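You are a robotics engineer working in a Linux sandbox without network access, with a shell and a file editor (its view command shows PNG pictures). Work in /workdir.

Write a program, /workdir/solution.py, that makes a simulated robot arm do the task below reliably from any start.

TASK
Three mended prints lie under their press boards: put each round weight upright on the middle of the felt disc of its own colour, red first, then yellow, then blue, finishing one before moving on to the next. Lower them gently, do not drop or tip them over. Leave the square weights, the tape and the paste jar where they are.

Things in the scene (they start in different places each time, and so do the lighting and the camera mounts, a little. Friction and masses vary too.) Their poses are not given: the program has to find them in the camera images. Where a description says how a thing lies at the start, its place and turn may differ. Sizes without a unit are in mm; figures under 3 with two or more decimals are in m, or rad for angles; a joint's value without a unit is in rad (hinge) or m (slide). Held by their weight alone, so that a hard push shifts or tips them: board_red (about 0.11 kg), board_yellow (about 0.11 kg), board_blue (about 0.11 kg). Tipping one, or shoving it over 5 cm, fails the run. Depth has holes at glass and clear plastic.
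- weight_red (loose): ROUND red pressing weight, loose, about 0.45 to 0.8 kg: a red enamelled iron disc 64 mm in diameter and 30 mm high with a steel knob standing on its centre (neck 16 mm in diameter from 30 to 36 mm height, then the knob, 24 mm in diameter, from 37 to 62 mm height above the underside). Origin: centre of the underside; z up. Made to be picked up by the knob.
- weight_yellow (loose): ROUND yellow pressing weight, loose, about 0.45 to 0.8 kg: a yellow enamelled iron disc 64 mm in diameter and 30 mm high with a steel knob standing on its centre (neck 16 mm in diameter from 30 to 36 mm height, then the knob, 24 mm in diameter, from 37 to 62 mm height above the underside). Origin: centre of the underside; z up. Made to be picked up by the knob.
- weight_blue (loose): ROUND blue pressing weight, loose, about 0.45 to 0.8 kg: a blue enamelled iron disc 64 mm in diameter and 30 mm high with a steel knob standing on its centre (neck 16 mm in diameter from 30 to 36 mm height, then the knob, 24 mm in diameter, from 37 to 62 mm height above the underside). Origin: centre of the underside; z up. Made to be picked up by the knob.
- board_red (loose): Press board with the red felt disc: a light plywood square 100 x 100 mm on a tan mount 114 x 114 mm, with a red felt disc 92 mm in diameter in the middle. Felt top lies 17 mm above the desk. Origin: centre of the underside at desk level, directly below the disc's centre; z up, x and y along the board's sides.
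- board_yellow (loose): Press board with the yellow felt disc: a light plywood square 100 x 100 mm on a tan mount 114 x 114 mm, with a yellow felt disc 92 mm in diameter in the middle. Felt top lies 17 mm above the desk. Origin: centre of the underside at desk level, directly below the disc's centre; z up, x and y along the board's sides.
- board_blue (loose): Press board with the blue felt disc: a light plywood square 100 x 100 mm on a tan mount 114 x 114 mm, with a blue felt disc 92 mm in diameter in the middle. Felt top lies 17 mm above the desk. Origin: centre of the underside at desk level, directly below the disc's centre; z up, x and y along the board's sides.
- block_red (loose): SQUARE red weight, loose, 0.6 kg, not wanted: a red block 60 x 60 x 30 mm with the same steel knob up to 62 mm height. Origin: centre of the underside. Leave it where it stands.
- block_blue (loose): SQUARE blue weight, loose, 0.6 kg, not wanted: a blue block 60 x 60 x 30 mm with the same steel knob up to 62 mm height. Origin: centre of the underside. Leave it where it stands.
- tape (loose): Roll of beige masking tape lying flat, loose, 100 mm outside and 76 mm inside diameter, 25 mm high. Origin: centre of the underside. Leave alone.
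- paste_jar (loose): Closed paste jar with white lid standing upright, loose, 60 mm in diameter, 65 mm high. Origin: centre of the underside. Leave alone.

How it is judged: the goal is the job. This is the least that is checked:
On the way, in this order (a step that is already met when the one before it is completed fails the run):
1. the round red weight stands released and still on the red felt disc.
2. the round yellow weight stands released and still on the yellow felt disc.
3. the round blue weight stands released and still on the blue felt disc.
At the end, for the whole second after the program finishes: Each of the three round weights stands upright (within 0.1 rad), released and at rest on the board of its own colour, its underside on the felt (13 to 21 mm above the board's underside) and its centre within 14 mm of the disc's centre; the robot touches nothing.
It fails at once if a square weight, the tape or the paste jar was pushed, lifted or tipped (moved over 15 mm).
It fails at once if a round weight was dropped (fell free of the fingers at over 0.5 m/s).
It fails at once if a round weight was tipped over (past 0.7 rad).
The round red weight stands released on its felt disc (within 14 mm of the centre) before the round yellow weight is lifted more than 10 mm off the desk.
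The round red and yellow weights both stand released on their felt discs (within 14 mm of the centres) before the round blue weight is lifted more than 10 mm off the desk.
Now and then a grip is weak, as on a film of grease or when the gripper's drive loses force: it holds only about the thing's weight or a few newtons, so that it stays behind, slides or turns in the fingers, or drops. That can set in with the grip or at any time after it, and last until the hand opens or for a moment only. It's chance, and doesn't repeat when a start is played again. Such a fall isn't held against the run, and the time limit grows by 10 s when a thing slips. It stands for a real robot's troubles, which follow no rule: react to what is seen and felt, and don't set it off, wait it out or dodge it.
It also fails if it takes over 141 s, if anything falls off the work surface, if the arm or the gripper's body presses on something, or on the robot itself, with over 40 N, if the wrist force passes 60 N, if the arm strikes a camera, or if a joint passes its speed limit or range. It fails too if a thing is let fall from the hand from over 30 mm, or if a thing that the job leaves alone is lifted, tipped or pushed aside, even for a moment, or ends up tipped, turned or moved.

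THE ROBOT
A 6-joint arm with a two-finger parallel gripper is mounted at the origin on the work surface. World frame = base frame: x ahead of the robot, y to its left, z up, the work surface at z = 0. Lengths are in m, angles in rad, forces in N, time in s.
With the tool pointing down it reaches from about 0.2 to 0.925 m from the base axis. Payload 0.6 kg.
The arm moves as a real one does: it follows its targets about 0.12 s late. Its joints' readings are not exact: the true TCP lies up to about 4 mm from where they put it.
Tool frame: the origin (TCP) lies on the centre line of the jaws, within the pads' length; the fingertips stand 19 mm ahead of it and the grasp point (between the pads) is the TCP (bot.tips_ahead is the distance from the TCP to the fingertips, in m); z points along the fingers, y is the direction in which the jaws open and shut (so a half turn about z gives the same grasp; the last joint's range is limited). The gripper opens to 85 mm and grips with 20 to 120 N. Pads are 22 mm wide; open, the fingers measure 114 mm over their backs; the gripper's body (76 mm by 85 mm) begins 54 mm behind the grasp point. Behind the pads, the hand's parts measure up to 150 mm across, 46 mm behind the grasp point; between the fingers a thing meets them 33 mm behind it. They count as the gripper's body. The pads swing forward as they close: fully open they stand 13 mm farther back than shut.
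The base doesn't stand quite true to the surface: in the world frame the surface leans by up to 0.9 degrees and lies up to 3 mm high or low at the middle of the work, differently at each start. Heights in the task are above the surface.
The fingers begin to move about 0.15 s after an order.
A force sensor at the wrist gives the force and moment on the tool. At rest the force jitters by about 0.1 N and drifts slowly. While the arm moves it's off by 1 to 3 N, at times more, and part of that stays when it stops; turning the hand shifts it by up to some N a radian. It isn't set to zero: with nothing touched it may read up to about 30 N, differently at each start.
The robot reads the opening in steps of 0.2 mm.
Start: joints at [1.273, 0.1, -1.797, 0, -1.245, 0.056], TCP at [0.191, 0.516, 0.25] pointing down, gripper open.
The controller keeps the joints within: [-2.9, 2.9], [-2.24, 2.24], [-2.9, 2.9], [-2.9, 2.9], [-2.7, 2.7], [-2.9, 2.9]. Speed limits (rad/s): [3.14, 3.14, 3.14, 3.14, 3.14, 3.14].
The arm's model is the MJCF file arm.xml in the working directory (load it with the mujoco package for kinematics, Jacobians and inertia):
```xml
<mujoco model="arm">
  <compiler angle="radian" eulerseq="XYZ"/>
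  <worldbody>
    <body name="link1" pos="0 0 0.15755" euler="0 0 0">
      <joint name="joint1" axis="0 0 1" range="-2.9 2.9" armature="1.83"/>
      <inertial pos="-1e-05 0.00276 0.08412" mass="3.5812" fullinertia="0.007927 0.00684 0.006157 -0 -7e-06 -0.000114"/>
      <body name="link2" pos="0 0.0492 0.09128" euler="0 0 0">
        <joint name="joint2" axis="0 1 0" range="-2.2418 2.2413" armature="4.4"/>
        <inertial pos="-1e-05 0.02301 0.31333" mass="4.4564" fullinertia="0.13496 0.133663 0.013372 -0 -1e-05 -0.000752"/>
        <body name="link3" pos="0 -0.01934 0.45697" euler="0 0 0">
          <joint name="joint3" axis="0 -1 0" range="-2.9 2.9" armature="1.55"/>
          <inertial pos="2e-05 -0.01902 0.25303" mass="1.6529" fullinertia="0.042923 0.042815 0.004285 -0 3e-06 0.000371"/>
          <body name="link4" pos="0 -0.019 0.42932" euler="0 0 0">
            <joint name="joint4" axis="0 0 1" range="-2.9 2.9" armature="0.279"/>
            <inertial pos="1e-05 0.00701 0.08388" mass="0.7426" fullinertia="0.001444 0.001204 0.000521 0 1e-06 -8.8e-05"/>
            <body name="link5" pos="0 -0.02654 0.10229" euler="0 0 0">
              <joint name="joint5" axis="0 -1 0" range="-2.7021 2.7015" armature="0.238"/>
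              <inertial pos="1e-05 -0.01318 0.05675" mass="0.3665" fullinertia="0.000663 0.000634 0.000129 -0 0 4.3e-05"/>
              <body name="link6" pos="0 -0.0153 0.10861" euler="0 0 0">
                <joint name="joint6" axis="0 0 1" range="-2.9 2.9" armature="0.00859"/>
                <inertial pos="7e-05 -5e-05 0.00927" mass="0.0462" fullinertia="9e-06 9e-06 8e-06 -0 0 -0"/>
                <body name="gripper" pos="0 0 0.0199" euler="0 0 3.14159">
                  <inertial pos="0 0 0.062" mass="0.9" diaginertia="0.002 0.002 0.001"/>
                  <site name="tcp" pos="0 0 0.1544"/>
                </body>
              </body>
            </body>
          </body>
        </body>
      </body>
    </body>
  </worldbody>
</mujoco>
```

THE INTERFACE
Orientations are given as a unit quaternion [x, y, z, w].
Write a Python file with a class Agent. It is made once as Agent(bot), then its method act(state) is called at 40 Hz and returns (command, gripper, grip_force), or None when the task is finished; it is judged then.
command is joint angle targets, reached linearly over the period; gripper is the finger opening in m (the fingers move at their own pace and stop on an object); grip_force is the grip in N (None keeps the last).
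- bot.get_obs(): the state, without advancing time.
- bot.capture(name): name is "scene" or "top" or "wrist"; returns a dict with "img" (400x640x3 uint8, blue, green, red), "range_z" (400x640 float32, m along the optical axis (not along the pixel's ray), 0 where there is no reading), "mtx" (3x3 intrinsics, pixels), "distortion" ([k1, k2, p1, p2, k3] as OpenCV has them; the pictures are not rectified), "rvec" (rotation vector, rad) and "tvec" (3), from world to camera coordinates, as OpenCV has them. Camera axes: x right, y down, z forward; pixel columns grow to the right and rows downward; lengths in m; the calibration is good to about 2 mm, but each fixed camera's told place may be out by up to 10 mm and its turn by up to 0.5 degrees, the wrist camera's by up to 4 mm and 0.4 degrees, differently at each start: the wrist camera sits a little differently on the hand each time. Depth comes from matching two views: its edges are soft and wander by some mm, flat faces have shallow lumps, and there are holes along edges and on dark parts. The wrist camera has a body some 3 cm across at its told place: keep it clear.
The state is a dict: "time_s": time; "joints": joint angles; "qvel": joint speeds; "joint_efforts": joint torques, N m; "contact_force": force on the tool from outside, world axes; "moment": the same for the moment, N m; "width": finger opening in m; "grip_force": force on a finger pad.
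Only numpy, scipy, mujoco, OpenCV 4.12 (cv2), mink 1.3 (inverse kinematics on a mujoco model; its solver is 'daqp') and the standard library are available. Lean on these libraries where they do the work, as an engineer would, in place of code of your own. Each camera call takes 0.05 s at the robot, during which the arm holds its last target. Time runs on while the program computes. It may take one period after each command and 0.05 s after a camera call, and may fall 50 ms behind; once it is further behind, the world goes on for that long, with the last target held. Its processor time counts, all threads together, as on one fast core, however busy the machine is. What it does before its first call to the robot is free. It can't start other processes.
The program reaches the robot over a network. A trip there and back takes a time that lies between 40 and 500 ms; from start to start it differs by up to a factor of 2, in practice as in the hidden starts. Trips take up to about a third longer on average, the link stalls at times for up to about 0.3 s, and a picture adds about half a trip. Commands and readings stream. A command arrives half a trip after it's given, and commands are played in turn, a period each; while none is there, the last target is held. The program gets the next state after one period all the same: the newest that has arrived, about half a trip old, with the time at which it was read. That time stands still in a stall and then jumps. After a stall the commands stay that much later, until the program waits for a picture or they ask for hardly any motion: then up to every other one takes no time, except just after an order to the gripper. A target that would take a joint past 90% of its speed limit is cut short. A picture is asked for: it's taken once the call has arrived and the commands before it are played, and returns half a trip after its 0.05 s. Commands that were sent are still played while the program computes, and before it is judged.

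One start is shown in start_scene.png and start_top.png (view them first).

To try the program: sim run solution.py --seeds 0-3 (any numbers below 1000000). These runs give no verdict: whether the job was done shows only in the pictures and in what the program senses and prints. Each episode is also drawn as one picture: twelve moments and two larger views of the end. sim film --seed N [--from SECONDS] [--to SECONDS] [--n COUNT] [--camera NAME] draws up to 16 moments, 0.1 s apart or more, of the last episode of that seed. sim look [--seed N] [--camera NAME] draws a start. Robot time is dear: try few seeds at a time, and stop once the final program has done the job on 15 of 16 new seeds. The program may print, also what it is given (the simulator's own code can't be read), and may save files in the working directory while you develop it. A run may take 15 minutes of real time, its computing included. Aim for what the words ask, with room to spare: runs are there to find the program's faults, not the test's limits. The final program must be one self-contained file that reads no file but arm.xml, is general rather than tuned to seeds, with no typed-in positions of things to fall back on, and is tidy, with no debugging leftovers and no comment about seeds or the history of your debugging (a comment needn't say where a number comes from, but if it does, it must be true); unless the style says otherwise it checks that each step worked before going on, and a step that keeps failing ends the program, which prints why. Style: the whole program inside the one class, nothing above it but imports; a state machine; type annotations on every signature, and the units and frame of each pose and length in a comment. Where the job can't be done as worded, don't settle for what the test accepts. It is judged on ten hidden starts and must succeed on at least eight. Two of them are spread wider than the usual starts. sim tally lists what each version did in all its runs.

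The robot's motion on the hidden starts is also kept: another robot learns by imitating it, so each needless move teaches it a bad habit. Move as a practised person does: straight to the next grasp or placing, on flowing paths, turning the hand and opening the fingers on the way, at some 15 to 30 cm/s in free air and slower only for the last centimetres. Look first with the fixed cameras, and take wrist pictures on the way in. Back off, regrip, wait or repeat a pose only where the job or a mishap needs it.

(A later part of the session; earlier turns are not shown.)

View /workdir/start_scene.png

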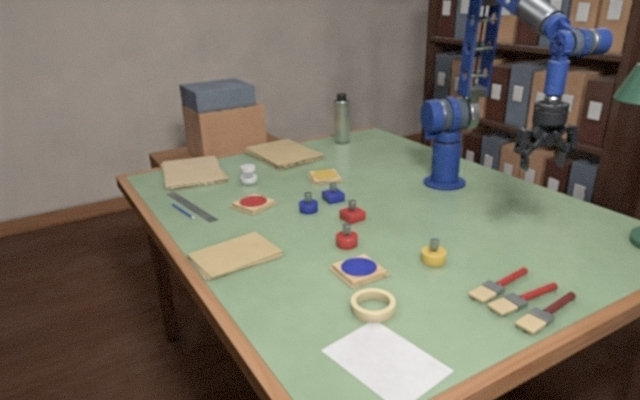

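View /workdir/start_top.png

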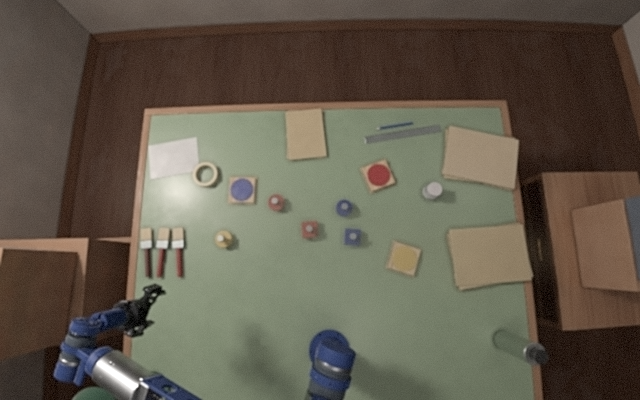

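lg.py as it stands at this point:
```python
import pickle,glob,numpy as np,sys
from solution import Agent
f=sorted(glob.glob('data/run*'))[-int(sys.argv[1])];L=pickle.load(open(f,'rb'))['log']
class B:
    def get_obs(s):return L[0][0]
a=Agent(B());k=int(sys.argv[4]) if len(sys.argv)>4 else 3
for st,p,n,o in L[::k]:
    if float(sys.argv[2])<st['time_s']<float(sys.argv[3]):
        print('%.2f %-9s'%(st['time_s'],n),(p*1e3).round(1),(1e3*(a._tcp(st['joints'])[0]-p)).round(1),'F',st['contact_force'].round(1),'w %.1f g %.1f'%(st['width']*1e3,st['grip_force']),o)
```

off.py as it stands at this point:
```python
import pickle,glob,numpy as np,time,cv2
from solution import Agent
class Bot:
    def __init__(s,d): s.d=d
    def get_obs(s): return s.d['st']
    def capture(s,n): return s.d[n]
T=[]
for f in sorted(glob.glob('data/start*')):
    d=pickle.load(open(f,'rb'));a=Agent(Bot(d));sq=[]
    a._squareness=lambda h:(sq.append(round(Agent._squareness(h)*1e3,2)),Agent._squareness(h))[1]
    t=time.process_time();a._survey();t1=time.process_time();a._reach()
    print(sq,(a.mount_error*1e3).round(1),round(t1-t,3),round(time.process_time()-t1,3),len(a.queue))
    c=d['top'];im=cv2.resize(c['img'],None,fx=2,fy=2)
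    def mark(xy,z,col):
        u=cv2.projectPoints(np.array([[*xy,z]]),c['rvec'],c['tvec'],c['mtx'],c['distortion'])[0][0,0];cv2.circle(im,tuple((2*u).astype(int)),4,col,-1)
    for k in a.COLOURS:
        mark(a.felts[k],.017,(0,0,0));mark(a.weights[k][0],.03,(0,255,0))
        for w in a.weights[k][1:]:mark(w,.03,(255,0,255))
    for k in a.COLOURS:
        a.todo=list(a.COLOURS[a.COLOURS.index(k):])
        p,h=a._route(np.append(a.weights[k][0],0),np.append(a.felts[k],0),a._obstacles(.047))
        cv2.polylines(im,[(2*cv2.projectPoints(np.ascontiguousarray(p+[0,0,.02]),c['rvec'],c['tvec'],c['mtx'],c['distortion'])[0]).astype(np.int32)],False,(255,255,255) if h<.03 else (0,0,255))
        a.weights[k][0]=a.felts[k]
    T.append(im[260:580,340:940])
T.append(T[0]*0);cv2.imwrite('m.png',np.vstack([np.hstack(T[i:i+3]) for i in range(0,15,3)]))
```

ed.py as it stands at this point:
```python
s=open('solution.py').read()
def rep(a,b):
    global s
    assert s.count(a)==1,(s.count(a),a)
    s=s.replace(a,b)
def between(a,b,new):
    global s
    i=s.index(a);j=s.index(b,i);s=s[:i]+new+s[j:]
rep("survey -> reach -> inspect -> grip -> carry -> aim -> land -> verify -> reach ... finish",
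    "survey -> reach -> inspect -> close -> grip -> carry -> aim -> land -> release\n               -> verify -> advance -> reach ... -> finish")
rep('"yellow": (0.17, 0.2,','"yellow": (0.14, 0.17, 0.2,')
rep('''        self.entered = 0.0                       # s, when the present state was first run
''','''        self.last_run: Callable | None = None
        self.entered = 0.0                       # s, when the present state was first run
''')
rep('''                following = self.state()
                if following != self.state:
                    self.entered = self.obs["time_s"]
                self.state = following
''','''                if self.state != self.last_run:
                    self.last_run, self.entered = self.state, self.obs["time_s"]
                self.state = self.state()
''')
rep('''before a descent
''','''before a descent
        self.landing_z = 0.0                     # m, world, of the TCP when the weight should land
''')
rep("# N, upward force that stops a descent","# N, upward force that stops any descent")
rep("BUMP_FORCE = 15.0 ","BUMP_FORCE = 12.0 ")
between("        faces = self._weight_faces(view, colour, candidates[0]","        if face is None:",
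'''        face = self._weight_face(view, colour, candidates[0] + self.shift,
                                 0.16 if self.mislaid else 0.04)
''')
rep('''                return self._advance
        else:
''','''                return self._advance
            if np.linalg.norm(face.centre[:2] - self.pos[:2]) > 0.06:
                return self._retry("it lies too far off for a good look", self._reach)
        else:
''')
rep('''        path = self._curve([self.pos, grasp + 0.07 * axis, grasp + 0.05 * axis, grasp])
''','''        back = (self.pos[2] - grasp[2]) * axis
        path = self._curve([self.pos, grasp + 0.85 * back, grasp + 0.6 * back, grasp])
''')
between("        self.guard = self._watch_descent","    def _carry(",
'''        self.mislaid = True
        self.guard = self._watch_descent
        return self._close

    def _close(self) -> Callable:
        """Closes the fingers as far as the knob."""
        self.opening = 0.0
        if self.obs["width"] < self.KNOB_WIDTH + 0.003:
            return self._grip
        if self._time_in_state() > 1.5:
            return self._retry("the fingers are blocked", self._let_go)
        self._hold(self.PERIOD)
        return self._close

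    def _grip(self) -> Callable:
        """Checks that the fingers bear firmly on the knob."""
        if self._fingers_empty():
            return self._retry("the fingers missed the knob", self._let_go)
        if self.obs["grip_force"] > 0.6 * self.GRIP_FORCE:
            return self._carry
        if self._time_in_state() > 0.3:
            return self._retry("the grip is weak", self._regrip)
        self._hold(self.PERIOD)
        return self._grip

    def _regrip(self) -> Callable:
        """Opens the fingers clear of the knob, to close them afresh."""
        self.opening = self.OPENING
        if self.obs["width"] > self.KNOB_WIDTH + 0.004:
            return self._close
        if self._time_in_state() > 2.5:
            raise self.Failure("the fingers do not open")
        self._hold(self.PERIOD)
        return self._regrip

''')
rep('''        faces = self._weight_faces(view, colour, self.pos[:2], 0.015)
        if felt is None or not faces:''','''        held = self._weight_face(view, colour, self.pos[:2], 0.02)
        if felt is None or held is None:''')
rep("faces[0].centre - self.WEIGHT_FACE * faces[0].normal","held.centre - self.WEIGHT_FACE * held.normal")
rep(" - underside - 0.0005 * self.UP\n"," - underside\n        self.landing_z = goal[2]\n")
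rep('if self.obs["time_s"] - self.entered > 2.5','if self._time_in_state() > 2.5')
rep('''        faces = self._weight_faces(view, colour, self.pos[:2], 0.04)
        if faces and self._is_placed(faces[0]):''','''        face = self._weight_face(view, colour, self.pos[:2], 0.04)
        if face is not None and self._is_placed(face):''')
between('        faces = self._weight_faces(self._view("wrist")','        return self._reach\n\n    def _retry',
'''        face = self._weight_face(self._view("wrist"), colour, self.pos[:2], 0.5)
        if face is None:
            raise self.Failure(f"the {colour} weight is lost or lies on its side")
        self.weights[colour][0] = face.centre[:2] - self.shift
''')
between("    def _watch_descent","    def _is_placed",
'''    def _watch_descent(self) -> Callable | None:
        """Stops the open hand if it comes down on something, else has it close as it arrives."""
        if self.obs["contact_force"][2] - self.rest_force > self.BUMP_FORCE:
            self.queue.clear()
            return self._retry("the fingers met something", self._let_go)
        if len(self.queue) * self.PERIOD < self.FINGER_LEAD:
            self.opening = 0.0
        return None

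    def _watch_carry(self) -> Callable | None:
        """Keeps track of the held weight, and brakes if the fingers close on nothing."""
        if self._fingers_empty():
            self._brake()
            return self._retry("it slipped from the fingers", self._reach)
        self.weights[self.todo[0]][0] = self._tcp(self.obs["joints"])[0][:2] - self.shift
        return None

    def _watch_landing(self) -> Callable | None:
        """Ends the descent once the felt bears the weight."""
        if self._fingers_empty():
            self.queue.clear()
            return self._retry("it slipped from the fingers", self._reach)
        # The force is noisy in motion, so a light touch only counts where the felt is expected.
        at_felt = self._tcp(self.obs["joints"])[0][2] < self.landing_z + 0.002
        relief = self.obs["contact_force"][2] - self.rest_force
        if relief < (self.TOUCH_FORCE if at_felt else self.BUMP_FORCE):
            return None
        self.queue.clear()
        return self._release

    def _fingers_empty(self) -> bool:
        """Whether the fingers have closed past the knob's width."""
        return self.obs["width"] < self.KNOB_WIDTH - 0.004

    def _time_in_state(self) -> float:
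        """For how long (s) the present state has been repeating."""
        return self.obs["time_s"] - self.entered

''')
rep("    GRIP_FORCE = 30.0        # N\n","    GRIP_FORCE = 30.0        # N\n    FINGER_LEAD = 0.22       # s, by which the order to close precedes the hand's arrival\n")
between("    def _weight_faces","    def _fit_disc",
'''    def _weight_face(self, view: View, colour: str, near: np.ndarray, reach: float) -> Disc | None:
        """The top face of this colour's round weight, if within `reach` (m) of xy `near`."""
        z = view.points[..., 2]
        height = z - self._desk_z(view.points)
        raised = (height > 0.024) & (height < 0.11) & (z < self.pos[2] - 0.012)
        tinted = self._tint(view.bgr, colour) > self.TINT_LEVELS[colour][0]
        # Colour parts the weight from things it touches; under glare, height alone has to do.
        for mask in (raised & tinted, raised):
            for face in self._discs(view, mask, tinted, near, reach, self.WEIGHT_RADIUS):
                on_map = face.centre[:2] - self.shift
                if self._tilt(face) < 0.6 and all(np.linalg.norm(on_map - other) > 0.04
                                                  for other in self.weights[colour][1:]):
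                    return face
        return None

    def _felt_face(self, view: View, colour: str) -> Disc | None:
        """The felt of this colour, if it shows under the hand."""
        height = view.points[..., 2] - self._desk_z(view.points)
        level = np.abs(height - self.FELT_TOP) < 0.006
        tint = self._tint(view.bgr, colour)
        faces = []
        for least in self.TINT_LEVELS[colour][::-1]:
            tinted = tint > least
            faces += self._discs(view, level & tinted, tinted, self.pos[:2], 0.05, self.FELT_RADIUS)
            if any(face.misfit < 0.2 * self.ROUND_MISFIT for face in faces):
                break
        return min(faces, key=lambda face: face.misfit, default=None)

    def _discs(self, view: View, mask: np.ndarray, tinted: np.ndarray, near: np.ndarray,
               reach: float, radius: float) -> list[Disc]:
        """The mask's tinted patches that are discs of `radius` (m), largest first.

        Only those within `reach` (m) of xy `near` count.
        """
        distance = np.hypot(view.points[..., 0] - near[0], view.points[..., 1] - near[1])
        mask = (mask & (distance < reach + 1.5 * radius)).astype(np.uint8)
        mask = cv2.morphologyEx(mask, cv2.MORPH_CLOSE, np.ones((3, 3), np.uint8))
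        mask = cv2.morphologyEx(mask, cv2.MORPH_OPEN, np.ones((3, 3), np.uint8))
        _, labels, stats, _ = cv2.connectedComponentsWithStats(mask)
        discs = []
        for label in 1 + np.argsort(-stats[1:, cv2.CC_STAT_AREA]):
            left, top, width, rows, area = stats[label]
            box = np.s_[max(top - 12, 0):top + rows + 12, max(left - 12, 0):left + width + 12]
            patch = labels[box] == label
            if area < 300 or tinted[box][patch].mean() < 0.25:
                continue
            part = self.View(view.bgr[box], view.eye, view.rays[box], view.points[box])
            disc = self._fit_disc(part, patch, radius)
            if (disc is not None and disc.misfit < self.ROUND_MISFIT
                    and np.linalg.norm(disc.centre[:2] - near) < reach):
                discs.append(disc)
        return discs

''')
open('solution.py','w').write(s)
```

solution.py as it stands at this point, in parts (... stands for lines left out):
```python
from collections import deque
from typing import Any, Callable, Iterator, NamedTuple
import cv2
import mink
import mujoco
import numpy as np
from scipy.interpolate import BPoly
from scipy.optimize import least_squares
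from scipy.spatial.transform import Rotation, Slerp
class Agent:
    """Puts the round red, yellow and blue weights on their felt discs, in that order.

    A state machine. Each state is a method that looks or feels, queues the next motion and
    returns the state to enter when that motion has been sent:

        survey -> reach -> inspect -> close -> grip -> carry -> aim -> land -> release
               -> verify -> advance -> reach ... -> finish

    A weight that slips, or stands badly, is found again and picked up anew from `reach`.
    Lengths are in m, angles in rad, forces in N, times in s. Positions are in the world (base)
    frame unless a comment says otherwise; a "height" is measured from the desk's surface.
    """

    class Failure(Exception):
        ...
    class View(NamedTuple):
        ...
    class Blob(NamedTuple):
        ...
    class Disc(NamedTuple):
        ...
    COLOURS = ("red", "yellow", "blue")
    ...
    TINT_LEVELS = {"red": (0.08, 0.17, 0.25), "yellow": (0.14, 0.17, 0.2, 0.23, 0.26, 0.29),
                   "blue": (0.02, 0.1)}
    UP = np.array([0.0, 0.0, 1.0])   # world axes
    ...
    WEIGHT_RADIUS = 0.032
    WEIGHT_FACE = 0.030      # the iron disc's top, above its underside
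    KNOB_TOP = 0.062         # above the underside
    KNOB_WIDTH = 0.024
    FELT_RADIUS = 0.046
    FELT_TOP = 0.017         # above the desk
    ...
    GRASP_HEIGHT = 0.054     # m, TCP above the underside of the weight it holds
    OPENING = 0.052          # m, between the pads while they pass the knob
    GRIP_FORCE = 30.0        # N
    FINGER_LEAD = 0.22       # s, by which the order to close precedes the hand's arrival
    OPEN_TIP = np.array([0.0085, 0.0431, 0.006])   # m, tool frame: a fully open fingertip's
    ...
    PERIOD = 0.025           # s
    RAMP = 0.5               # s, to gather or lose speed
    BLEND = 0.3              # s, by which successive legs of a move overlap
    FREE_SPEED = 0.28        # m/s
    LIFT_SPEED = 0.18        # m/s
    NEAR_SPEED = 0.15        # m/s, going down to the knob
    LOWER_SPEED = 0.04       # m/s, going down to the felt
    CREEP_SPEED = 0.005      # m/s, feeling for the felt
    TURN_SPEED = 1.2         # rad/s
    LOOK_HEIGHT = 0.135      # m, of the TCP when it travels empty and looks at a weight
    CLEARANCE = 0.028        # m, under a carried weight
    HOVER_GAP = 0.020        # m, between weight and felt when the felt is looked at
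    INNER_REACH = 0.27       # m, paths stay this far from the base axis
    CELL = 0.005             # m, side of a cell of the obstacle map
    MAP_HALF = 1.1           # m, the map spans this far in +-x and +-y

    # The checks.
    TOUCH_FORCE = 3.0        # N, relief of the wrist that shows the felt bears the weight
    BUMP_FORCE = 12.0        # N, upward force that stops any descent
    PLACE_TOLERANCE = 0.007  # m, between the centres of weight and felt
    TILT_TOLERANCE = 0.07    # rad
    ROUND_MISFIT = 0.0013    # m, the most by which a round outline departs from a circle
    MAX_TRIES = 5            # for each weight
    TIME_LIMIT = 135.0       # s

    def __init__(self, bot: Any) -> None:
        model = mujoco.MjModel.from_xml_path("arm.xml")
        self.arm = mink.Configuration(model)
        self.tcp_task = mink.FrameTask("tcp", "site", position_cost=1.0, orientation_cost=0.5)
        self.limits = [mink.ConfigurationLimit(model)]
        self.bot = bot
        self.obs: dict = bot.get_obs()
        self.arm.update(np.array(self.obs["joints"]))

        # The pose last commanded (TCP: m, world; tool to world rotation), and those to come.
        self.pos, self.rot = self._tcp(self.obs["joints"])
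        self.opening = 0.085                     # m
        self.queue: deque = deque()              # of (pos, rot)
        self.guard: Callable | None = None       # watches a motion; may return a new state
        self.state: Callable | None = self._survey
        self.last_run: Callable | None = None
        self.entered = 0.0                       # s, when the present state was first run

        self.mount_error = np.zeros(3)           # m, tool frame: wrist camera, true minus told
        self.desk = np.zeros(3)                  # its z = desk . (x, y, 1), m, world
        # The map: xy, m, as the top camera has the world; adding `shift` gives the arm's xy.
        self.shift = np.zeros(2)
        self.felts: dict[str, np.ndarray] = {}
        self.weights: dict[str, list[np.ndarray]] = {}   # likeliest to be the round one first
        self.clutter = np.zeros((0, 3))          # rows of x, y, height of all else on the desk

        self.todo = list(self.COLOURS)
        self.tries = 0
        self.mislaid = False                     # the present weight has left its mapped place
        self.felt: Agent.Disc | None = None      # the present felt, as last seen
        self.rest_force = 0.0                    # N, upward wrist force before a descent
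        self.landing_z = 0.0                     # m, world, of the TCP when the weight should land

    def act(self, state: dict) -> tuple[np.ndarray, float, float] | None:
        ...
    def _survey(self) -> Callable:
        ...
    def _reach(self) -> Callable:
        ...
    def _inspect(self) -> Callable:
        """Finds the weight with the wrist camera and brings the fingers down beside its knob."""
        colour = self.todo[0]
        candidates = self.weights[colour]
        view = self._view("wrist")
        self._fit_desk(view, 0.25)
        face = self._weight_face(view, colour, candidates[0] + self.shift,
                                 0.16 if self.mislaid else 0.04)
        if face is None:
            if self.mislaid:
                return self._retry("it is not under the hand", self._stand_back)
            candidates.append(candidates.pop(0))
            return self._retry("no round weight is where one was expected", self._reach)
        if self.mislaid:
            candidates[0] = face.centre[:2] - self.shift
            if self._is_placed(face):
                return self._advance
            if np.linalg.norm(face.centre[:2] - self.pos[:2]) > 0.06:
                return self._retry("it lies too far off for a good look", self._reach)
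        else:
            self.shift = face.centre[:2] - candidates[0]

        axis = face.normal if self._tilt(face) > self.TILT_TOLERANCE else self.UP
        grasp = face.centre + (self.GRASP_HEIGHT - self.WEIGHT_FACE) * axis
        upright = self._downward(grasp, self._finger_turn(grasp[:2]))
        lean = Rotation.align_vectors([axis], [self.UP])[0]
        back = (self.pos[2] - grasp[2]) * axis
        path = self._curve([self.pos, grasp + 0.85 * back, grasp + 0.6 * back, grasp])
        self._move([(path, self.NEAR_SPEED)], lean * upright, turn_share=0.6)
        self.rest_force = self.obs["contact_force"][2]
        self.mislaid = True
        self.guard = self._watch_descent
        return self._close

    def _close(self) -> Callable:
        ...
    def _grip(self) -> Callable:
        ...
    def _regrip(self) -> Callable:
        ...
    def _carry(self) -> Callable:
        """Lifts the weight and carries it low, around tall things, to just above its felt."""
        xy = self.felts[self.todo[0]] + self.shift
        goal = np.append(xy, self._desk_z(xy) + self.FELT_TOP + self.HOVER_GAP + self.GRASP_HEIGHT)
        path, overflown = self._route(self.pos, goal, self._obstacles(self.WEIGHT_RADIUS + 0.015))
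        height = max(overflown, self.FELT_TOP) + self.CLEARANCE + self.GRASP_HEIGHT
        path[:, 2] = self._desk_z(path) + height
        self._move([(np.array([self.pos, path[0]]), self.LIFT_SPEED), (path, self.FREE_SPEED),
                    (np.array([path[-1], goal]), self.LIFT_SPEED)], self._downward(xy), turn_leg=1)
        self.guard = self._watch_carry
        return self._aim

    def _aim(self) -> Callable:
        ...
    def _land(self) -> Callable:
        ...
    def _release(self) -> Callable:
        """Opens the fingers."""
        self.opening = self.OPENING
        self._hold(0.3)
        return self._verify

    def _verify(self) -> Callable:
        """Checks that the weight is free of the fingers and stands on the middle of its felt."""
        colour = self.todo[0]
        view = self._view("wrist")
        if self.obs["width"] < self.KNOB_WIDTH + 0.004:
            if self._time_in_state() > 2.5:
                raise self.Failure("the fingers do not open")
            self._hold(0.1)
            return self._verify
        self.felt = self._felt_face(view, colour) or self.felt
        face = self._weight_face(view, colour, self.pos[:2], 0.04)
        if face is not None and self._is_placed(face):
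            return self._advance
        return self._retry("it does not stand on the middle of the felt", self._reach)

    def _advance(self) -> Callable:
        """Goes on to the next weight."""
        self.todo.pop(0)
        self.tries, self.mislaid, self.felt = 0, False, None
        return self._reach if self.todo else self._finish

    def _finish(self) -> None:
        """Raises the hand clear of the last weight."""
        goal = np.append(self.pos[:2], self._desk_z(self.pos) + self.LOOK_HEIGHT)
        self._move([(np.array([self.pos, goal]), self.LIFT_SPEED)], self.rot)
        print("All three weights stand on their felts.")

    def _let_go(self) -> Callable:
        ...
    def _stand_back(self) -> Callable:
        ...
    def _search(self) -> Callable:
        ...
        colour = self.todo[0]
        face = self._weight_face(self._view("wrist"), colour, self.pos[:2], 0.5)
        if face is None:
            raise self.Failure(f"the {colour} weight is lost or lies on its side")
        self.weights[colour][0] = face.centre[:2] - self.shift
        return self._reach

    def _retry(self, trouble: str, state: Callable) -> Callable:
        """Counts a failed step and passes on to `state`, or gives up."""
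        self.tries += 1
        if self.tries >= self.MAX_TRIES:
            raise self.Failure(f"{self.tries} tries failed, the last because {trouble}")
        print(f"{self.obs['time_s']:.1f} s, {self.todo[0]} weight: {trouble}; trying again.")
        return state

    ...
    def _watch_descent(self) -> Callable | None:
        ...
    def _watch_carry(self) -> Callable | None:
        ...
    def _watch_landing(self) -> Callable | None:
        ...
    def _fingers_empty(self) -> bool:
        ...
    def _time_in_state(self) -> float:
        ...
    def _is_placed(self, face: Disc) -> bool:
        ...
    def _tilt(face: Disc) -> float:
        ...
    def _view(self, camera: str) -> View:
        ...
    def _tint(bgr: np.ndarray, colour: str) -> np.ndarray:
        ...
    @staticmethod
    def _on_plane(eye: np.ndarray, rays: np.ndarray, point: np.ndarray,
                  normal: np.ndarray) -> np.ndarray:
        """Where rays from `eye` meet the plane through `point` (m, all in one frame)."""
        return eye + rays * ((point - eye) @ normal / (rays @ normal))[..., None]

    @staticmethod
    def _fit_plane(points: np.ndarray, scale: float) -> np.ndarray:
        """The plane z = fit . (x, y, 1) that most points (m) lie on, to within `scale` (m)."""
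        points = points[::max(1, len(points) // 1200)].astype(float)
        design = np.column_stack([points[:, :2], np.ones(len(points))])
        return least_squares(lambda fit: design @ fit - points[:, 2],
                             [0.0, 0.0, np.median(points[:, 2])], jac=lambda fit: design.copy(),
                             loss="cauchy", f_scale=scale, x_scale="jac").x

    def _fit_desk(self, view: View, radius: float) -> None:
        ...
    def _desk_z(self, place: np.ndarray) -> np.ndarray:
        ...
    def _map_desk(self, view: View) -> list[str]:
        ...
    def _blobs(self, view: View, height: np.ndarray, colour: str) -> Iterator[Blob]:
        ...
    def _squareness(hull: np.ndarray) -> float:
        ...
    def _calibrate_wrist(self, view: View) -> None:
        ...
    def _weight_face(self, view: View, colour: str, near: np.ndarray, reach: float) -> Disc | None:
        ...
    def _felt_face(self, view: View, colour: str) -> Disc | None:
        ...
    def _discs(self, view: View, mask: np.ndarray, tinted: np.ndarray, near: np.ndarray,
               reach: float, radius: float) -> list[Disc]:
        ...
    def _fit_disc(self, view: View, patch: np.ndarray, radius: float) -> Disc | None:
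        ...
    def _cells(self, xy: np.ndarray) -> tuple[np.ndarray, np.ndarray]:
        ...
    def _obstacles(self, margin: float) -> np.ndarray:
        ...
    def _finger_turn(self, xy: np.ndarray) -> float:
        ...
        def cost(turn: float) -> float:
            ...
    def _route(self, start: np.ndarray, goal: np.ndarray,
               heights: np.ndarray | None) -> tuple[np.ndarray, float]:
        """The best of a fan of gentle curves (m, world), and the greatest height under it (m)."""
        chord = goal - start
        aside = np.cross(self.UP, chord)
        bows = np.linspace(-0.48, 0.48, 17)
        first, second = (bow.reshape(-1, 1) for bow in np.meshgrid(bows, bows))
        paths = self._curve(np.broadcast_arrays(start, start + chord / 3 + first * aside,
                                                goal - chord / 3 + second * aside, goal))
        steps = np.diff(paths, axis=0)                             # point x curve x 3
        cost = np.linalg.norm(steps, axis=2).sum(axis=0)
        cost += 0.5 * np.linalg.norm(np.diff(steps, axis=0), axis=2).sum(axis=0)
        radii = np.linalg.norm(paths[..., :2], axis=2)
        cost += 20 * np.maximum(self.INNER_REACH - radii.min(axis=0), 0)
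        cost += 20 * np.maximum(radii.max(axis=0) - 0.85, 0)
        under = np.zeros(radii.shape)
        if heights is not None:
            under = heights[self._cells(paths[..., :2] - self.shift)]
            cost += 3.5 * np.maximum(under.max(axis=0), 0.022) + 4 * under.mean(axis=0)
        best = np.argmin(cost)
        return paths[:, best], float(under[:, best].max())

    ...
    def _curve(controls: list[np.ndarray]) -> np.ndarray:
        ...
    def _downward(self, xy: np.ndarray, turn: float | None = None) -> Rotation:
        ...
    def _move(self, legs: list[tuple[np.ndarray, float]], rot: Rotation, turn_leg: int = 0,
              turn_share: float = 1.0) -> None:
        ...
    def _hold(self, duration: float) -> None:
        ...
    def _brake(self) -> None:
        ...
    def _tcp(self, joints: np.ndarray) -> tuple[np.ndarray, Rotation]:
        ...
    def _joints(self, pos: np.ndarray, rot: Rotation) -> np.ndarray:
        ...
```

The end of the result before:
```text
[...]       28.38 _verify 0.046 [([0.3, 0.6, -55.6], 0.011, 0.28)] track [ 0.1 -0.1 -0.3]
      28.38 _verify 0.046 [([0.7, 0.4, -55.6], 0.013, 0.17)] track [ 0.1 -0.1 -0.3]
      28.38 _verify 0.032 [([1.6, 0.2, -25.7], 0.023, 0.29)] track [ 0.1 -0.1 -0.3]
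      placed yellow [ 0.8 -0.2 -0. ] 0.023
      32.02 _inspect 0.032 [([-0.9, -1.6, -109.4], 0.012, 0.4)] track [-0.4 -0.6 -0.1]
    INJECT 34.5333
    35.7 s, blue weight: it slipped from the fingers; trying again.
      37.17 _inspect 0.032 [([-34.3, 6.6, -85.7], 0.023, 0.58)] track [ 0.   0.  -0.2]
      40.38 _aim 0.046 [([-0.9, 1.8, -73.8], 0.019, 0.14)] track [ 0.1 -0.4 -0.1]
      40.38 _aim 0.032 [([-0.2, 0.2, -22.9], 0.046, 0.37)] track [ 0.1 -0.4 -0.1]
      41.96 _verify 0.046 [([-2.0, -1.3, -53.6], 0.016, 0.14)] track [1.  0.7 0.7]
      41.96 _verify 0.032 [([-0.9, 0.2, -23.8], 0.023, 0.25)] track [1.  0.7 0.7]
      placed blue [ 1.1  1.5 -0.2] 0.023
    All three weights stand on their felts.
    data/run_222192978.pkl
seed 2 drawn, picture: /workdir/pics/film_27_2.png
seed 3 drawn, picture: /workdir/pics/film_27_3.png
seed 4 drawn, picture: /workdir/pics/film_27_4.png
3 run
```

```bash
cd /workdir; sim film --seed 2 --from 9.0 --to 11.3 --n 12 --camera wrist; python lg.py 3 8.9 11 2
```

View /workdir/pics/film_27_2.png

```text
picture: /workdir/pics/part_1_2.png
8.92 _aim      [367.8 211.1 112. ] [  19.2 -100.6   -0.7] F [ -1.1  -1.8 -14.3] w 22.9 g 29.9 0.0
8.95 _aim      [366.8 225.1 112.1] [  17.6 -105.6   -0.8] F [ -1.5  -2.2 -14.5] w 22.9 g 29.9 0.0
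9.00 _aim      [366.2 239.1 112.3] [  14.3 -106.3   -0.9] F [ -2.7  -2.1 -13.6] w 22.9 g 29.9 0.0
9.07 _aim      [366.1 253.1 112.4] [  10.  -102.3   -0.8] F [ -0.3  -3.2 -14. ] w 22.9 g 29.9 0.0
9.12 _aim      [366.4 267.1 112.6] [   7.  -102.6   -0.7] F [ -0.3  -2.7 -13.4] w 22.9 g 29.9 0.0
9.17 _aim      [367.1 281.  112.8] [   4.  -102.7   -0.7] F [ -0.1  -3.7 -14.9] w 22.9 g 29.9 0.0
9.22 _aim      [368.2 294.3 112.9] [   1.  -102.2   -0.6] F [  0.5  -2.  -15.9] w 22.9 g 29.9 0.0
9.25 _aim      [369.5 306.4 113. ] [  -1.4 -105.1   -0.6] F [ -0.   -1.1 -14. ] w 22.9 g 29.9 0.0
9.29 _aim      [370.9 316.5 113.1] [  -3.9 -103.6   -0.6] F [  0.1  -2.1 -13.7] w 22.9 g 29.9 0.0
9.37 _aim      [372.  324.  113.1] [ -6.3 -90.2  -0.2] F [ -0.3  -1.5 -13.5] w 22.9 g 29.9 0.0
9.40 _aim      [372.9 329.  112.5] [ -7.3 -85.9   0.5] F [ -0.4  -1.3 -12.7] w 22.9 g 29.9 0.0
9.47 _aim      [373.3 331.7 111.2] [ -7.6 -67.6   2.2] F [ 0.1 -2.5 -7.9] w 25.4 g 0.0 0.0
9.52 _aim      [373.5 332.8 109. ] [ -6.8 -56.8   5.1] F [-1.2 -3.5 -8.4] w 31.2 g 0.0 0.0
9.56 _aim      [373.6 333.1 106.3] [ -5.6 -45.4   8.6] F [ 0.9 -2.4 -7.1] w 34.7 g 0.0 0.0
9.61 _aim      [373.6 333.1 103.4] [ -4.1 -32.6  12. ] F [-0.2 -3.  -7.6] w 34.5 g 0.0 0.0
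9.62 _aim      [373.6 333.1 100.9] [ -3.9 -30.6  14.5] F [-0.7 -2.1 -7.9] w 33.7 g 0.0 0.0
9.62 _aim      [373.6 333.1  99.1] [ -3.9 -30.6  16.3] F [-0.7 -2.1 -7.9] w 33.7 g 0.0 0.0
9.78 _reach    [373.6 333.1  98.2] [-0.6 -4.9 16.3] F [-0.3 -1.9 -7.1] w 10.4 g 0.0 0.0
9.81 _reach    [373.6 333.1  97.9] [-0.3 -2.7 15.5] F [-0.1 -1.8 -7.6] w 5.4 g 0.0 0.0
9.87 _reach    [373.6 333.1  97.8] [-0.1 -0.7 13. ] F [-0.3 -1.5 -7.2] w 0.2 g 0.0 0.0
9.92 _reach    [373.6 333.1  97.8] [ 0.1 -0.1 10.3] F [-0.5 -2.4 -7. ] w 0.0 g 0.0 0.0
9.97 _reach    [373.6 333.1  97.8] [0.2 0.1 7.1] F [ 0.1 -2.6 -6.6] w 0.0 g 0.0 0.0
10.01 _reach    [373.6 333.1  97.8] [0.2 0.  5.3] F [-0.7 -1.6 -6.5] w 0.0 g 0.0 0.0
10.07 _inspect  [373.6 333.1  97.8] [-0.  -0.2  2.6] F [-0.4 -2.3 -6.7] w 0.0 g 0.0 0.052
10.12 _inspect  [373.6 333.1  98.2] [-0.1 -0.3  0.8] F [-0.1 -2.5 -7.8] w 0.0 g 0.0 0.052
10.17 _inspect  [373.6 333.1  99.4] [-0.2 -0.3 -1.1] F [-0.2 -2.2 -7.3] w 0.0 g 0.0 0.052
10.21 _inspect  [373.6 333.1 101.8] [-0.1 -0.3 -3.7] F [-0.3 -2.1 -7.4] w 0.0 g 0.0 0.052
10.28 _inspect  [373.6 333.1 105.7] [-0.  -0.2 -7.8] F [-0.1 -2.  -7.4] w 0.0 g 0.0 0.052
10.32 _inspect  [373.6 333.1 111.3] [ -0.   -0.2 -13.4] F [-0.2 -2.1 -7.5] w 0.0 g 0.0 0.052
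10.38 _inspect  [373.6 333.1 118. ] [ -0.1  -0.3 -20. ] F [-0.4 -2.  -7.3] w 5.8 g 0.0 0.052
10.41 _inspect  [373.6 333.1 124.9] [ -0.4  -0.5 -26.7] F [-0.4 -2.1 -7.5] w 10.8 g 0.0 0.052
10.46 _inspect  [373.6 333.1 131.2] [ -0.7  -0.9 -31.4] F [-0.4 -2.1 -7.6] w 18.3 g 0.0 0.052
10.50 _inspect  [373.6 332.9 136. ] [ -0.8  -0.7 -33.6] F [-0.6 -2.  -7.5] w 24.5 g 0.0 0.052
10.56 _inspect  [373.4 331.9 139.1] [ -0.6   0.3 -31.2] F [-0.1 -2.1 -8. ] w 33.3 g 0.0 0.052
10.62 _inspect  [373.1 329.5 140.8] [  0.    2.9 -25.5] F [ 0.3 -1.7 -7.9] w 42.0 g 0.0 0.052
10.68 _inspect  [372.6 325.7 141.5] [  0.9   7.2 -17.9] F [ 0.4 -1.2 -7.6] w 50.5 g 0.0 0.052
10.72 _inspect  [372.  320.6 141.6] [  1.8  12.6 -12.4] F [ 0.2 -0.9 -6.6] w 52.0 g 0.0 0.052
10.77 _inspect  [371.3 315.  141.6] [ 2.7 18.3 -6.8] F [ 0.1 -1.6 -6.7] w 52.0 g 0.0 0.052
10.82 _inspect  [370.6 309.9 141.5] [ 3.3 22.7 -2.8] F [-0.1 -2.1 -6.2] w 52.0 g 0.0 0.052
10.86 _inspect  [370.2 306.1 141.5] [ 3.7 25.2 -0.7] F [-0.5 -1.7 -6. ] w 52.0 g 0.0 0.052
10.92 _inspect  [369.9 303.7 141.4] [ 3.6 23.9  0.8] F [-0.2 -1.5 -5.9] w 52.0 g 0.0 0.052
10.97 _inspect  [369.7 302.7 141.4] [ 2.8 19.2  0.8] F [-0.  -1.2 -6.4] w 52.0 g 0.0 0.052
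```

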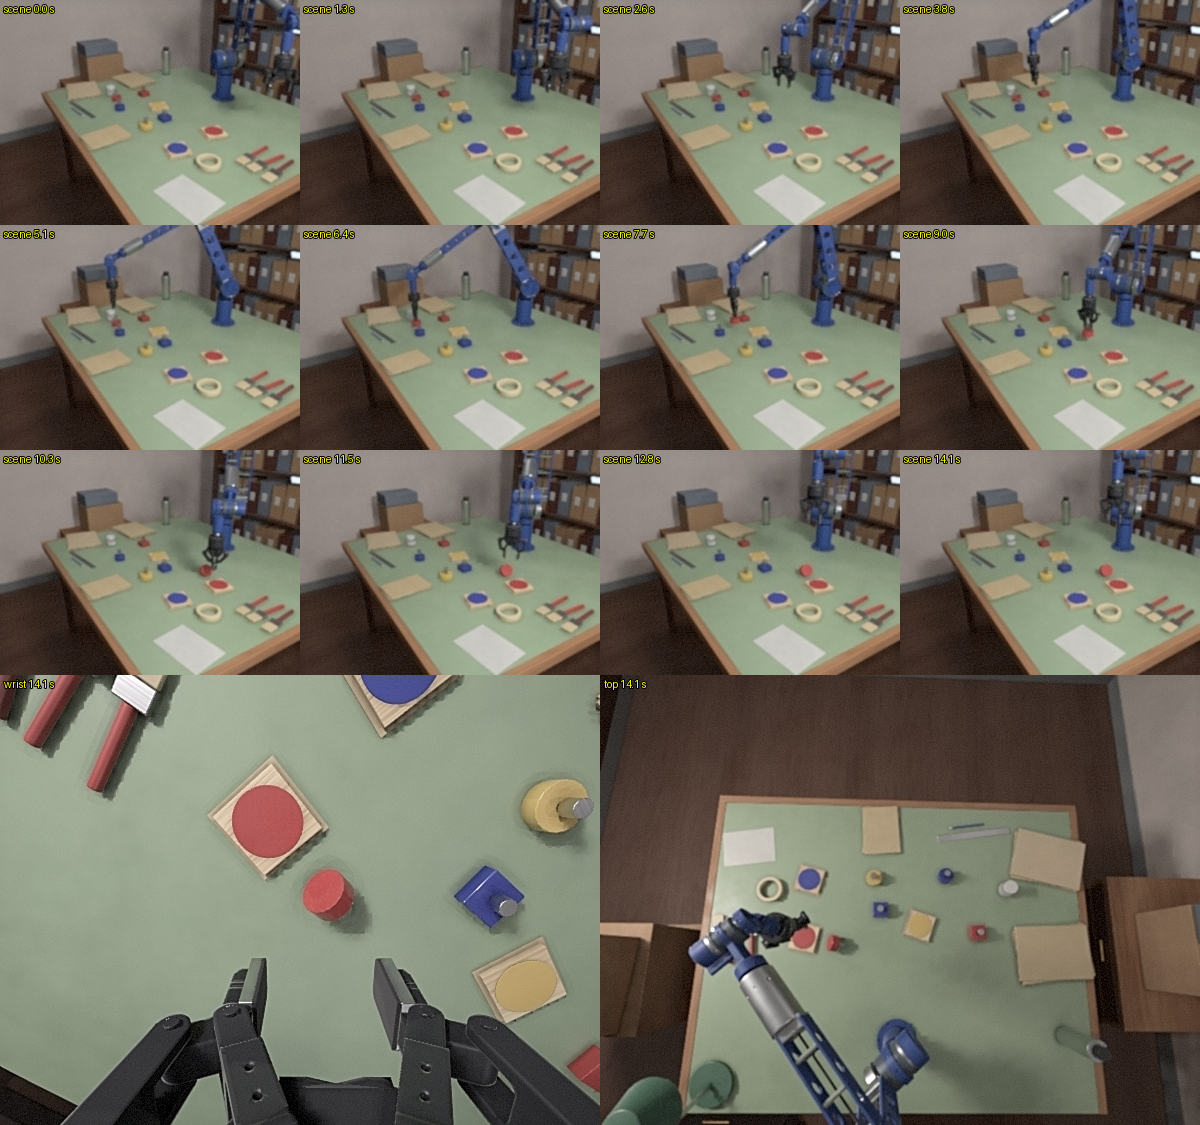

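```bash
cd /workdir; cat > ed.py <<'E'
s=open('solution.py').read()
def rep(a,b):
    global s
    assert s.count(a)==1,(s.count(a),a)
    s=s.replace(a,b)
def between(a,b,new):
    global s
    i=s.index(a);j=s.index(b,i);s=s[:i]+new+s[j:]
rep("CLEARANCE = 0.028 ","CLEARANCE = 0.024 ")
rep("    HOVER_GAP = 0.020        # m, between weight and felt when the felt is looked at\n","    FLAT_HEIGHT = 0.025      # m, on the noisy map, anything lower is taken for a board\n")
between("        goal = np.append(xy, self._desk_z(xy) + self.FELT_TOP","        self.guard = self._watch_carry",
'''        low = self.FELT_TOP + self.CLEARANCE + self.GRASP_HEIGHT   # m, height of the TCP
        goal = np.append(xy, self._desk_z(xy) + low)
        path, overflown = self._route(self.pos, goal, self._obstacles(self.WEIGHT_RADIUS + 0.015))
        extra = overflown - self.FELT_TOP if overflown > self.FLAT_HEIGHT else 0.0
        path[:, 2] = self._desk_z(path) + low + extra
        legs = [(np.array([self.pos, path[0]]), self.LIFT_SPEED), (path, self.FREE_SPEED)]
        if extra:
            legs.append((np.array([path[-1], goal]), self.LIFT_SPEED))
        self._move(legs, self._downward(xy), turn_leg=1)
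''')
rep("under.max(axis=0), 0.022)","under.max(axis=0), self.FLAT_HEIGHT)")
rep("MAX_TRIES = 5 ","MAX_TRIES = 6 ")
rep("                return self._advance\n            if np","                return self._advance(face)\n            if np")
rep("            return self._advance\n        return self._retry","            return self._advance(face)\n        return self._retry")
rep('''    def _advance(self) -> Callable:
        """Goes on to the next weight."""
        self.todo.pop(0)
        self.tries, self.mislaid, self.felt = 0, False, None
        return self._reach if self.todo else self._finish

''','')
rep('''    def _retry(''','''    def _advance(self, face: Disc) -> Callable:
        """Reports the weight with this top face as placed, and passes on to the next."""
        colour = self.todo.pop(0)
        self.weights[colour][0] = face.centre[:2] - self.shift
        offset = np.linalg.norm(face.centre[:2] - self.felt.centre[:2])   # m
        print(f"{self.obs['time_s']:.1f} s, {colour} weight: placed, {1000 * offset:.1f} mm "
              "from the middle of its felt.")
        self.tries, self.mislaid, self.felt = 0, False, None
        return self._reach if self.todo else self._finish

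    def _retry(''')
rep("-> verify -> advance -> reach","-> verify -> reach")
rep('''        print("All three weights stand on their felts.")\n''','')
rep("# the present weight has left its mapped place","# the present weight may have been moved")
rep('''def _fit_plane(points: np.ndarray, scale: float)''','''def _fit_plane(points: np.ndarray, scale: float)''')
rep("self.queue: deque = deque()              # of (pos, rot)","self.queue: deque = deque()              # of (pos, rot), one for each period")
rep('"""Opens the fingers."""','"""Opens the fingers now that the weight is down."""')
open('solution.py','w').write(s)
E
python ed.py; python off.py >/dev/null && echo ok; awk 'length>100' solution.py; sed -n 125,345p solution.py
cat > mass.py <<'E'
import pickle,glob,numpy as np
M=[]
for f in sorted(glob.glob('data/run*')):
    S=pickle.load(open(f,'rb'))['shots']
    for a,b in zip(S,S[1:]):
        if a['state']=='_aim' and b['state']=='_verify':M.append((b['obs']['contact_force'][2]-a['obs']['contact_force'][2])/9.81)
print(np.sort(M).round(2))
E
python mass.py
```

```text
ok
        self.todo = list(self.COLOURS)
        self.tries = 0
        self.mislaid = False                     # the present weight may have been moved
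        self.felt: Agent.Disc | None = None      # the present felt, as last seen
        self.rest_force = 0.0                    # N, upward wrist force before a descent
        self.landing_z = 0.0                     # m, world, of the TCP when the weight should land

    def act(self, state: dict) -> tuple[np.ndarray, float, float] | None:
        """Sends the next pose of the present motion; with none left, runs the next state."""
        self.obs = state
        try:
            if state["time_s"] > self.TIME_LIMIT:
                raise self.Failure("the time is up")
            if self.guard is not None and (reaction := self.guard()) is not None:
                self.guard, self.state = None, reaction
            while not self.queue:
                if self.state is None:
                    return None
                self.guard = None
                if self.state != self.last_run:
                    self.last_run, self.entered = self.state, self.obs["time_s"]
                self.state = self.state()
        except self.Failure as failure:
            print(f"Stopped with {', '.join(self.todo) or 'nothing'} still to do: {failure}")
            return None
        self.pos, self.rot = self.queue.popleft()
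        return self._joints(self.pos, self.rot), self.opening, self.GRIP_FORCE

    # ------------------------------------------------------------------ states

    def _survey(self) -> Callable:
        """Maps the desk with the top camera and checks the wrist camera against the fingers."""
        for _ in range(3):
            missing = self._map_desk(self._view("top"))
            if not missing:
                self._calibrate_wrist(self._view("wrist"))
                return self._reach
        raise self.Failure(f"the top camera does not show the {' or the '.join(missing)}")

    def _reach(self) -> Callable:
        """Takes the empty hand to where it can look down at the weight."""
        xy = self.weights[self.todo[0]][0] + self.shift
        goal = np.append(xy, self._desk_z(xy) + self.LOOK_HEIGHT)
        self.opening = self.OPENING
        start, legs = self.pos, []
        rise = self._desk_z(start) + self.LOOK_HEIGHT - start[2]
        if rise > 0.005:
            start = start + rise * self.UP
            legs.append((np.array([self.pos, start]), self.LIFT_SPEED))
        legs.append((self._route(start, goal, None)[0], self.FREE_SPEED))
        self._move(legs, self._downward(xy, self._finger_turn(xy)), turn_leg=-1)
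        return self._inspect

    def _inspect(self) -> Callable:
        """Finds the weight with the wrist camera and brings the fingers down beside its knob."""
        colour = self.todo[0]
        candidates = self.weights[colour]
        view = self._view("wrist")
        self._fit_desk(view, 0.25)
        face = self._weight_face(view, colour, candidates[0] + self.shift,
                                 0.16 if self.mislaid else 0.04)
        if face is None:
            if self.mislaid:
                return self._retry("it is not under the hand", self._stand_back)
            candidates.append(candidates.pop(0))
            return self._retry("no round weight is where one was expected", self._reach)
        if self.mislaid:
            candidates[0] = face.centre[:2] - self.shift
            if self._is_placed(face):
                return self._advance(face)
            if np.linalg.norm(face.centre[:2] - self.pos[:2]) > 0.06:
                return self._retry("it lies too far off for a good look", self._reach)
        else:
            self.shift = face.centre[:2] - candidates[0]

        axis = face.normal if self._tilt(face) > self.TILT_TOLERANCE else self.UP
        grasp = face.centre + (self.GRASP_HEIGHT - self.WEIGHT_FACE) * axis
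        upright = self._downward(grasp, self._finger_turn(grasp[:2]))
        lean = Rotation.align_vectors([axis], [self.UP])[0]
        back = (self.pos[2] - grasp[2]) * axis
        path = self._curve([self.pos, grasp + 0.85 * back, grasp + 0.6 * back, grasp])
        self._move([(path, self.NEAR_SPEED)], lean * upright, turn_share=0.6)
        self.rest_force = self.obs["contact_force"][2]
        self.mislaid = True
        self.guard = self._watch_descent
        return self._close

    def _close(self) -> Callable:
        """Closes the fingers as far as the knob."""
        self.opening = 0.0
        if self.obs["width"] < self.KNOB_WIDTH + 0.003:
            return self._grip
        if self._time_in_state() > 1.5:
            return self._retry("the fingers are blocked", self._let_go)
        self._hold(self.PERIOD)
        return self._close

    def _grip(self) -> Callable:
        """Checks that the fingers bear firmly on the knob."""
        if self._fingers_empty():
            return self._retry("the fingers missed the knob", self._let_go)
        if self.obs["grip_force"] > 0.6 * self.GRIP_FORCE:
            return self._carry
        if self._time_in_state() > 0.3:
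            return self._retry("the grip is weak", self._regrip)
        self._hold(self.PERIOD)
        return self._grip

    def _regrip(self) -> Callable:
        """Opens the fingers clear of the knob, to close them afresh."""
        self.opening = self.OPENING
        if self.obs["width"] > self.KNOB_WIDTH + 0.004:
            return self._close
        if self._time_in_state() > 2.5:
            raise self.Failure("the fingers do not open")
        self._hold(self.PERIOD)
        return self._regrip

    def _carry(self) -> Callable:
        """Lifts the weight and carries it low, around tall things, to just above its felt."""
        xy = self.felts[self.todo[0]] + self.shift
        low = self.FELT_TOP + self.CLEARANCE + self.GRASP_HEIGHT   # m, height of the TCP
        goal = np.append(xy, self._desk_z(xy) + low)
        path, overflown = self._route(self.pos, goal, self._obstacles(self.WEIGHT_RADIUS + 0.015))
        extra = overflown - self.FELT_TOP if overflown > self.FLAT_HEIGHT else 0.0
        path[:, 2] = self._desk_z(path) + low + extra
        legs = [(np.array([self.pos, path[0]]), self.LIFT_SPEED), (path, self.FREE_SPEED)]
        if extra:
            legs.append((np.array([path[-1], goal]), self.LIFT_SPEED))
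        self._move(legs, self._downward(xy), turn_leg=1)
        self.guard = self._watch_carry
        return self._aim

    def _aim(self) -> Callable:
        """Measures the felt and the held weight in one picture and lowers one onto the other."""
        colour = self.todo[0]
        view = self._view("wrist")
        if (reaction := self._watch_carry()) is not None:
            return reaction
        self._fit_desk(view, 0.25)
        felt = self._felt_face(view, colour)
        held = self._weight_face(view, colour, self.pos[:2], 0.02)
        if felt is None or held is None:
            self._hold(0.1)
            return self._retry("the felt or the held weight cannot be made out", self._aim)
        self.felt = felt
        self.felts[colour] = felt.centre[:2] - self.shift
        underside = held.centre - self.WEIGHT_FACE * held.normal
        goal = self._tcp(self.obs["joints"])[0] + felt.centre - underside
        self.landing_z = goal[2]
        above = np.append(goal[:2], self.pos[2])
        path = self._curve([self.pos, above, (above + goal) / 2, goal])
        self._move([(path, self.LOWER_SPEED)], self.rot)
        self.rest_force = self.obs["contact_force"][2]
        self.guard = self._watch_landing
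        return self._land

    def _land(self) -> Callable:
        """Feels on downward if the felt has not yet taken the weight; the guard ends this."""
        self._hold(0.2)
        steps = round(0.008 / self.CREEP_SPEED / self.PERIOD)
        self.queue.extend((self.pos - depth * self.UP, self.rot)
                          for depth in np.linspace(0.0, 0.008, steps))
        self.guard = self._watch_landing
        return self._release

    def _release(self) -> Callable:
        """Opens the fingers now that the weight is down."""
        self.opening = self.OPENING
        self._hold(0.3)
        return self._verify

    def _verify(self) -> Callable:
        """Checks that the weight is free of the fingers and stands on the middle of its felt."""
        colour = self.todo[0]
        view = self._view("wrist")
        if self.obs["width"] < self.KNOB_WIDTH + 0.004:
            if self._time_in_state() > 2.5:
                raise self.Failure("the fingers do not open")
            self._hold(0.1)
            return self._verify
        self.felt = self._felt_face(view, colour) or self.felt
        face = self._weight_face(view, colour, self.pos[:2], 0.04)
        if face is not None and self._is_placed(face):
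            return self._advance(face)
        return self._retry("it does not stand on the middle of the felt", self._reach)

    def _finish(self) -> None:
        """Raises the hand clear of the last weight."""
        goal = np.append(self.pos[:2], self._desk_z(self.pos) + self.LOOK_HEIGHT)
        self._move([(np.array([self.pos, goal]), self.LIFT_SPEED)], self.rot)

    def _let_go(self) -> Callable:
        """Opens the fingers before the hand leaves after a mishap."""
        self.opening = self.OPENING
        self._hold(0.3)
        return self._reach

    def _stand_back(self) -> Callable:
        """Raises the wrist camera for a wider view."""
        goal = np.append(self.pos[:2], self._desk_z(self.pos) + 0.32)
        self._move([(np.array([self.pos, goal]), self.FREE_SPEED)], self.rot)
        return self._search

    def _search(self) -> Callable:
        """Looks from high up for a weight that is not where it was lost."""
        colour = self.todo[0]
        face = self._weight_face(self._view("wrist"), colour, self.pos[:2], 0.5)
        if face is None:
            raise self.Failure(f"the {colour} weight is lost or lies on its side")
        self.weights[colour][0] = face.centre[:2] - self.shift
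        return self._reach

    def _advance(self, face: Disc) -> Callable:
        """Reports the weight with this top face as placed, and passes on to the next."""
        colour = self.todo.pop(0)
        self.weights[colour][0] = face.centre[:2] - self.shift
        offset = np.linalg.norm(face.centre[:2] - self.felt.centre[:2])   # m
        print(f"{self.obs['time_s']:.1f} s, {colour} weight: placed, {1000 * offset:.1f} mm "
              "from the middle of its felt.")
        self.tries, self.mislaid, self.felt = 0, False, None
[0.46 0.5  0.5  0.51 0.51 0.54 0.55 0.55 0.55 0.58 0.6  0.6  0.62 0.64
 0.64 0.66 0.66 0.68 0.7  0.71 0.72 0.73 0.73 0.73 0.74 0.75 0.76 0.76
 0.77 0.82]
```

```bash
cd /workdir; sed -i 's/goal = self._tcp(self.obs\["joints"\])\[0\] + felt.centre - underside/goal = self.pos + felt.centre - underside/' solution.py; grep -n "felt.centre - underside" solution.py; sim run solution.py --seeds 100-107
```

```text
273:        goal = self.pos + felt.centre - underside
seed 100: ran (32.26 s, 0.08 s of it while the program computed)
  peaks (forces smoothed over 0.04 s; joint_speed as a share of its limit): {'wrist_N': 7.71, 'joint_speed': 0.25}
  printed:
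    10.4 s, red weight: placed, 2.7 mm from the middle of its felt.
    18.2 s, yellow weight: placed, 2.8 mm from the middle of its felt.
    22.2 s, blue weight: it slipped from the fingers; trying again.
    29.9 s, blue weight: placed, 1.4 mm from the middle of its felt.
seed 101: ran (30.52 s, 0.07 s of it while the program computed)
  peaks (forces smoothed over 0.04 s; joint_speed as a share of its limit): {'wrist_N': 10.36, 'joint_speed': 0.21}
  printed:
    10.4 s, red weight: placed, 3.2 mm from the middle of its felt.
    18.0 s, yellow weight: placed, 2.1 mm from the middle of its felt.
    28.1 s, blue weight: placed, 3.6 mm from the middle of its felt.
seed 102: ran (36.73 s, 0.12 s of it while the program computed)
  peaks (forces smoothed over 0.04 s; joint_speed as a share of its limit): {'wrist_N': 10.52, 'joint_speed': 0.2}
  printed:
    5.5 s, red weight: it slipped from the fingers; trying again.
    9.8 s, red weight: it slipped from the fingers; trying again.
    17.6 s, red weight: placed, 3.5 mm from the middle of its felt.
    26.1 s, yellow weight: placed, 0.3 mm from the middle of its felt.
    34.4 s, blue weight: placed, 2.5 mm from the middle of its felt.
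seed 103: ran (29.75 s, 0.12 s of it while the program computed)
  peaks (forces smoothed over 0.04 s; joint_speed as a share of its limit): {'wrist_N': 8.86, 'joint_speed': 0.19}
  printed:
    4.6 s, red weight: it slipped from the fingers; trying again.
    13.5 s, red weight: placed, 2.6 mm from the middle of its felt.
    20.7 s, yellow weight: placed, 1.3 mm from the middle of its felt.
    27.5 s, blue weight: placed, 0.8 mm from the middle of its felt.
seed 104: ran (32.56 s, 0.18 s of it while the program computed)
  peaks (forces smoothed over 0.04 s; joint_speed as a share of its limit): {'wrist_N': 7.53, 'joint_speed': 0.3}
  printed:
    6.0 s, red weight: it slipped from the fingers; trying again.
    13.1 s, red weight: placed, 3.0 mm from the middle of its felt.
    22.4 s, yellow weight: placed, 1.2 mm from the middle of its felt.
    30.3 s, blue weight: placed, 3.6 mm from the middle of its felt.
seed 105: ran (25.86 s, 0.07 s of it while the program computed)
  peaks (forces smoothed over 0.04 s; joint_speed as a share of its limit): {'wrist_N': 10.42, 'joint_speed': 0.21}
  printed:
    8.3 s, red weight: placed, 3.6 mm from the middle of its felt.
    15.3 s, yellow weight: placed, 2.9 mm from the middle of its felt.
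    23.6 s, blue weight: placed, 2.8 mm from the middle of its felt.
seed 106: ran (27.66 s, 0.13 s of it while the program computed)
  peaks (forces smoothed over 0.04 s; joint_speed as a share of its limit): {'wrist_N': 8.61, 'joint_speed': 0.22}
  printed:
    9.7 s, red weight: placed, 1.4 mm from the middle of its felt.
    17.2 s, yellow weight: placed, 1.6 mm from the middle of its felt.
    25.4 s, blue weight: placed, 2.3 mm from the middle of its felt.
seed 107: ran (35.08 s, 0.08 s of it while the program computed)
  peaks (forces smoothed over 0.04 s; joint_speed as a share of its limit): {'wrist_N': 11.41, 'joint_speed': 0.2}
  printed:
    8.6 s, red weight: placed, 1.9 mm from the middle of its felt.
    13.6 s, yellow weight: it slipped from the fingers; trying again.
    22.3 s, yellow weight: placed, 1.4 mm from the middle of its felt.
    32.7 s, blue weight: placed, 1.8 mm from the middle of its felt.
seed 100 drawn, picture: /workdir/pics/film_35_100.png
seed 101 drawn, picture: /workdir/pics/film_35_101.png
seed 102 drawn, picture: /workdir/pics/film_35_102.png
seed 103 drawn, picture: /workdir/pics/film_35_103.png
seed 104 drawn, picture: /workdir/pics/film_35_104.png
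seed 105 drawn, picture: /workdir/pics/film_35_105.png
seed 106 drawn, picture: /workdir/pics/film_35_106.png
seed 107 drawn, picture: /workdir/pics/film_35_107.png
8 run
```

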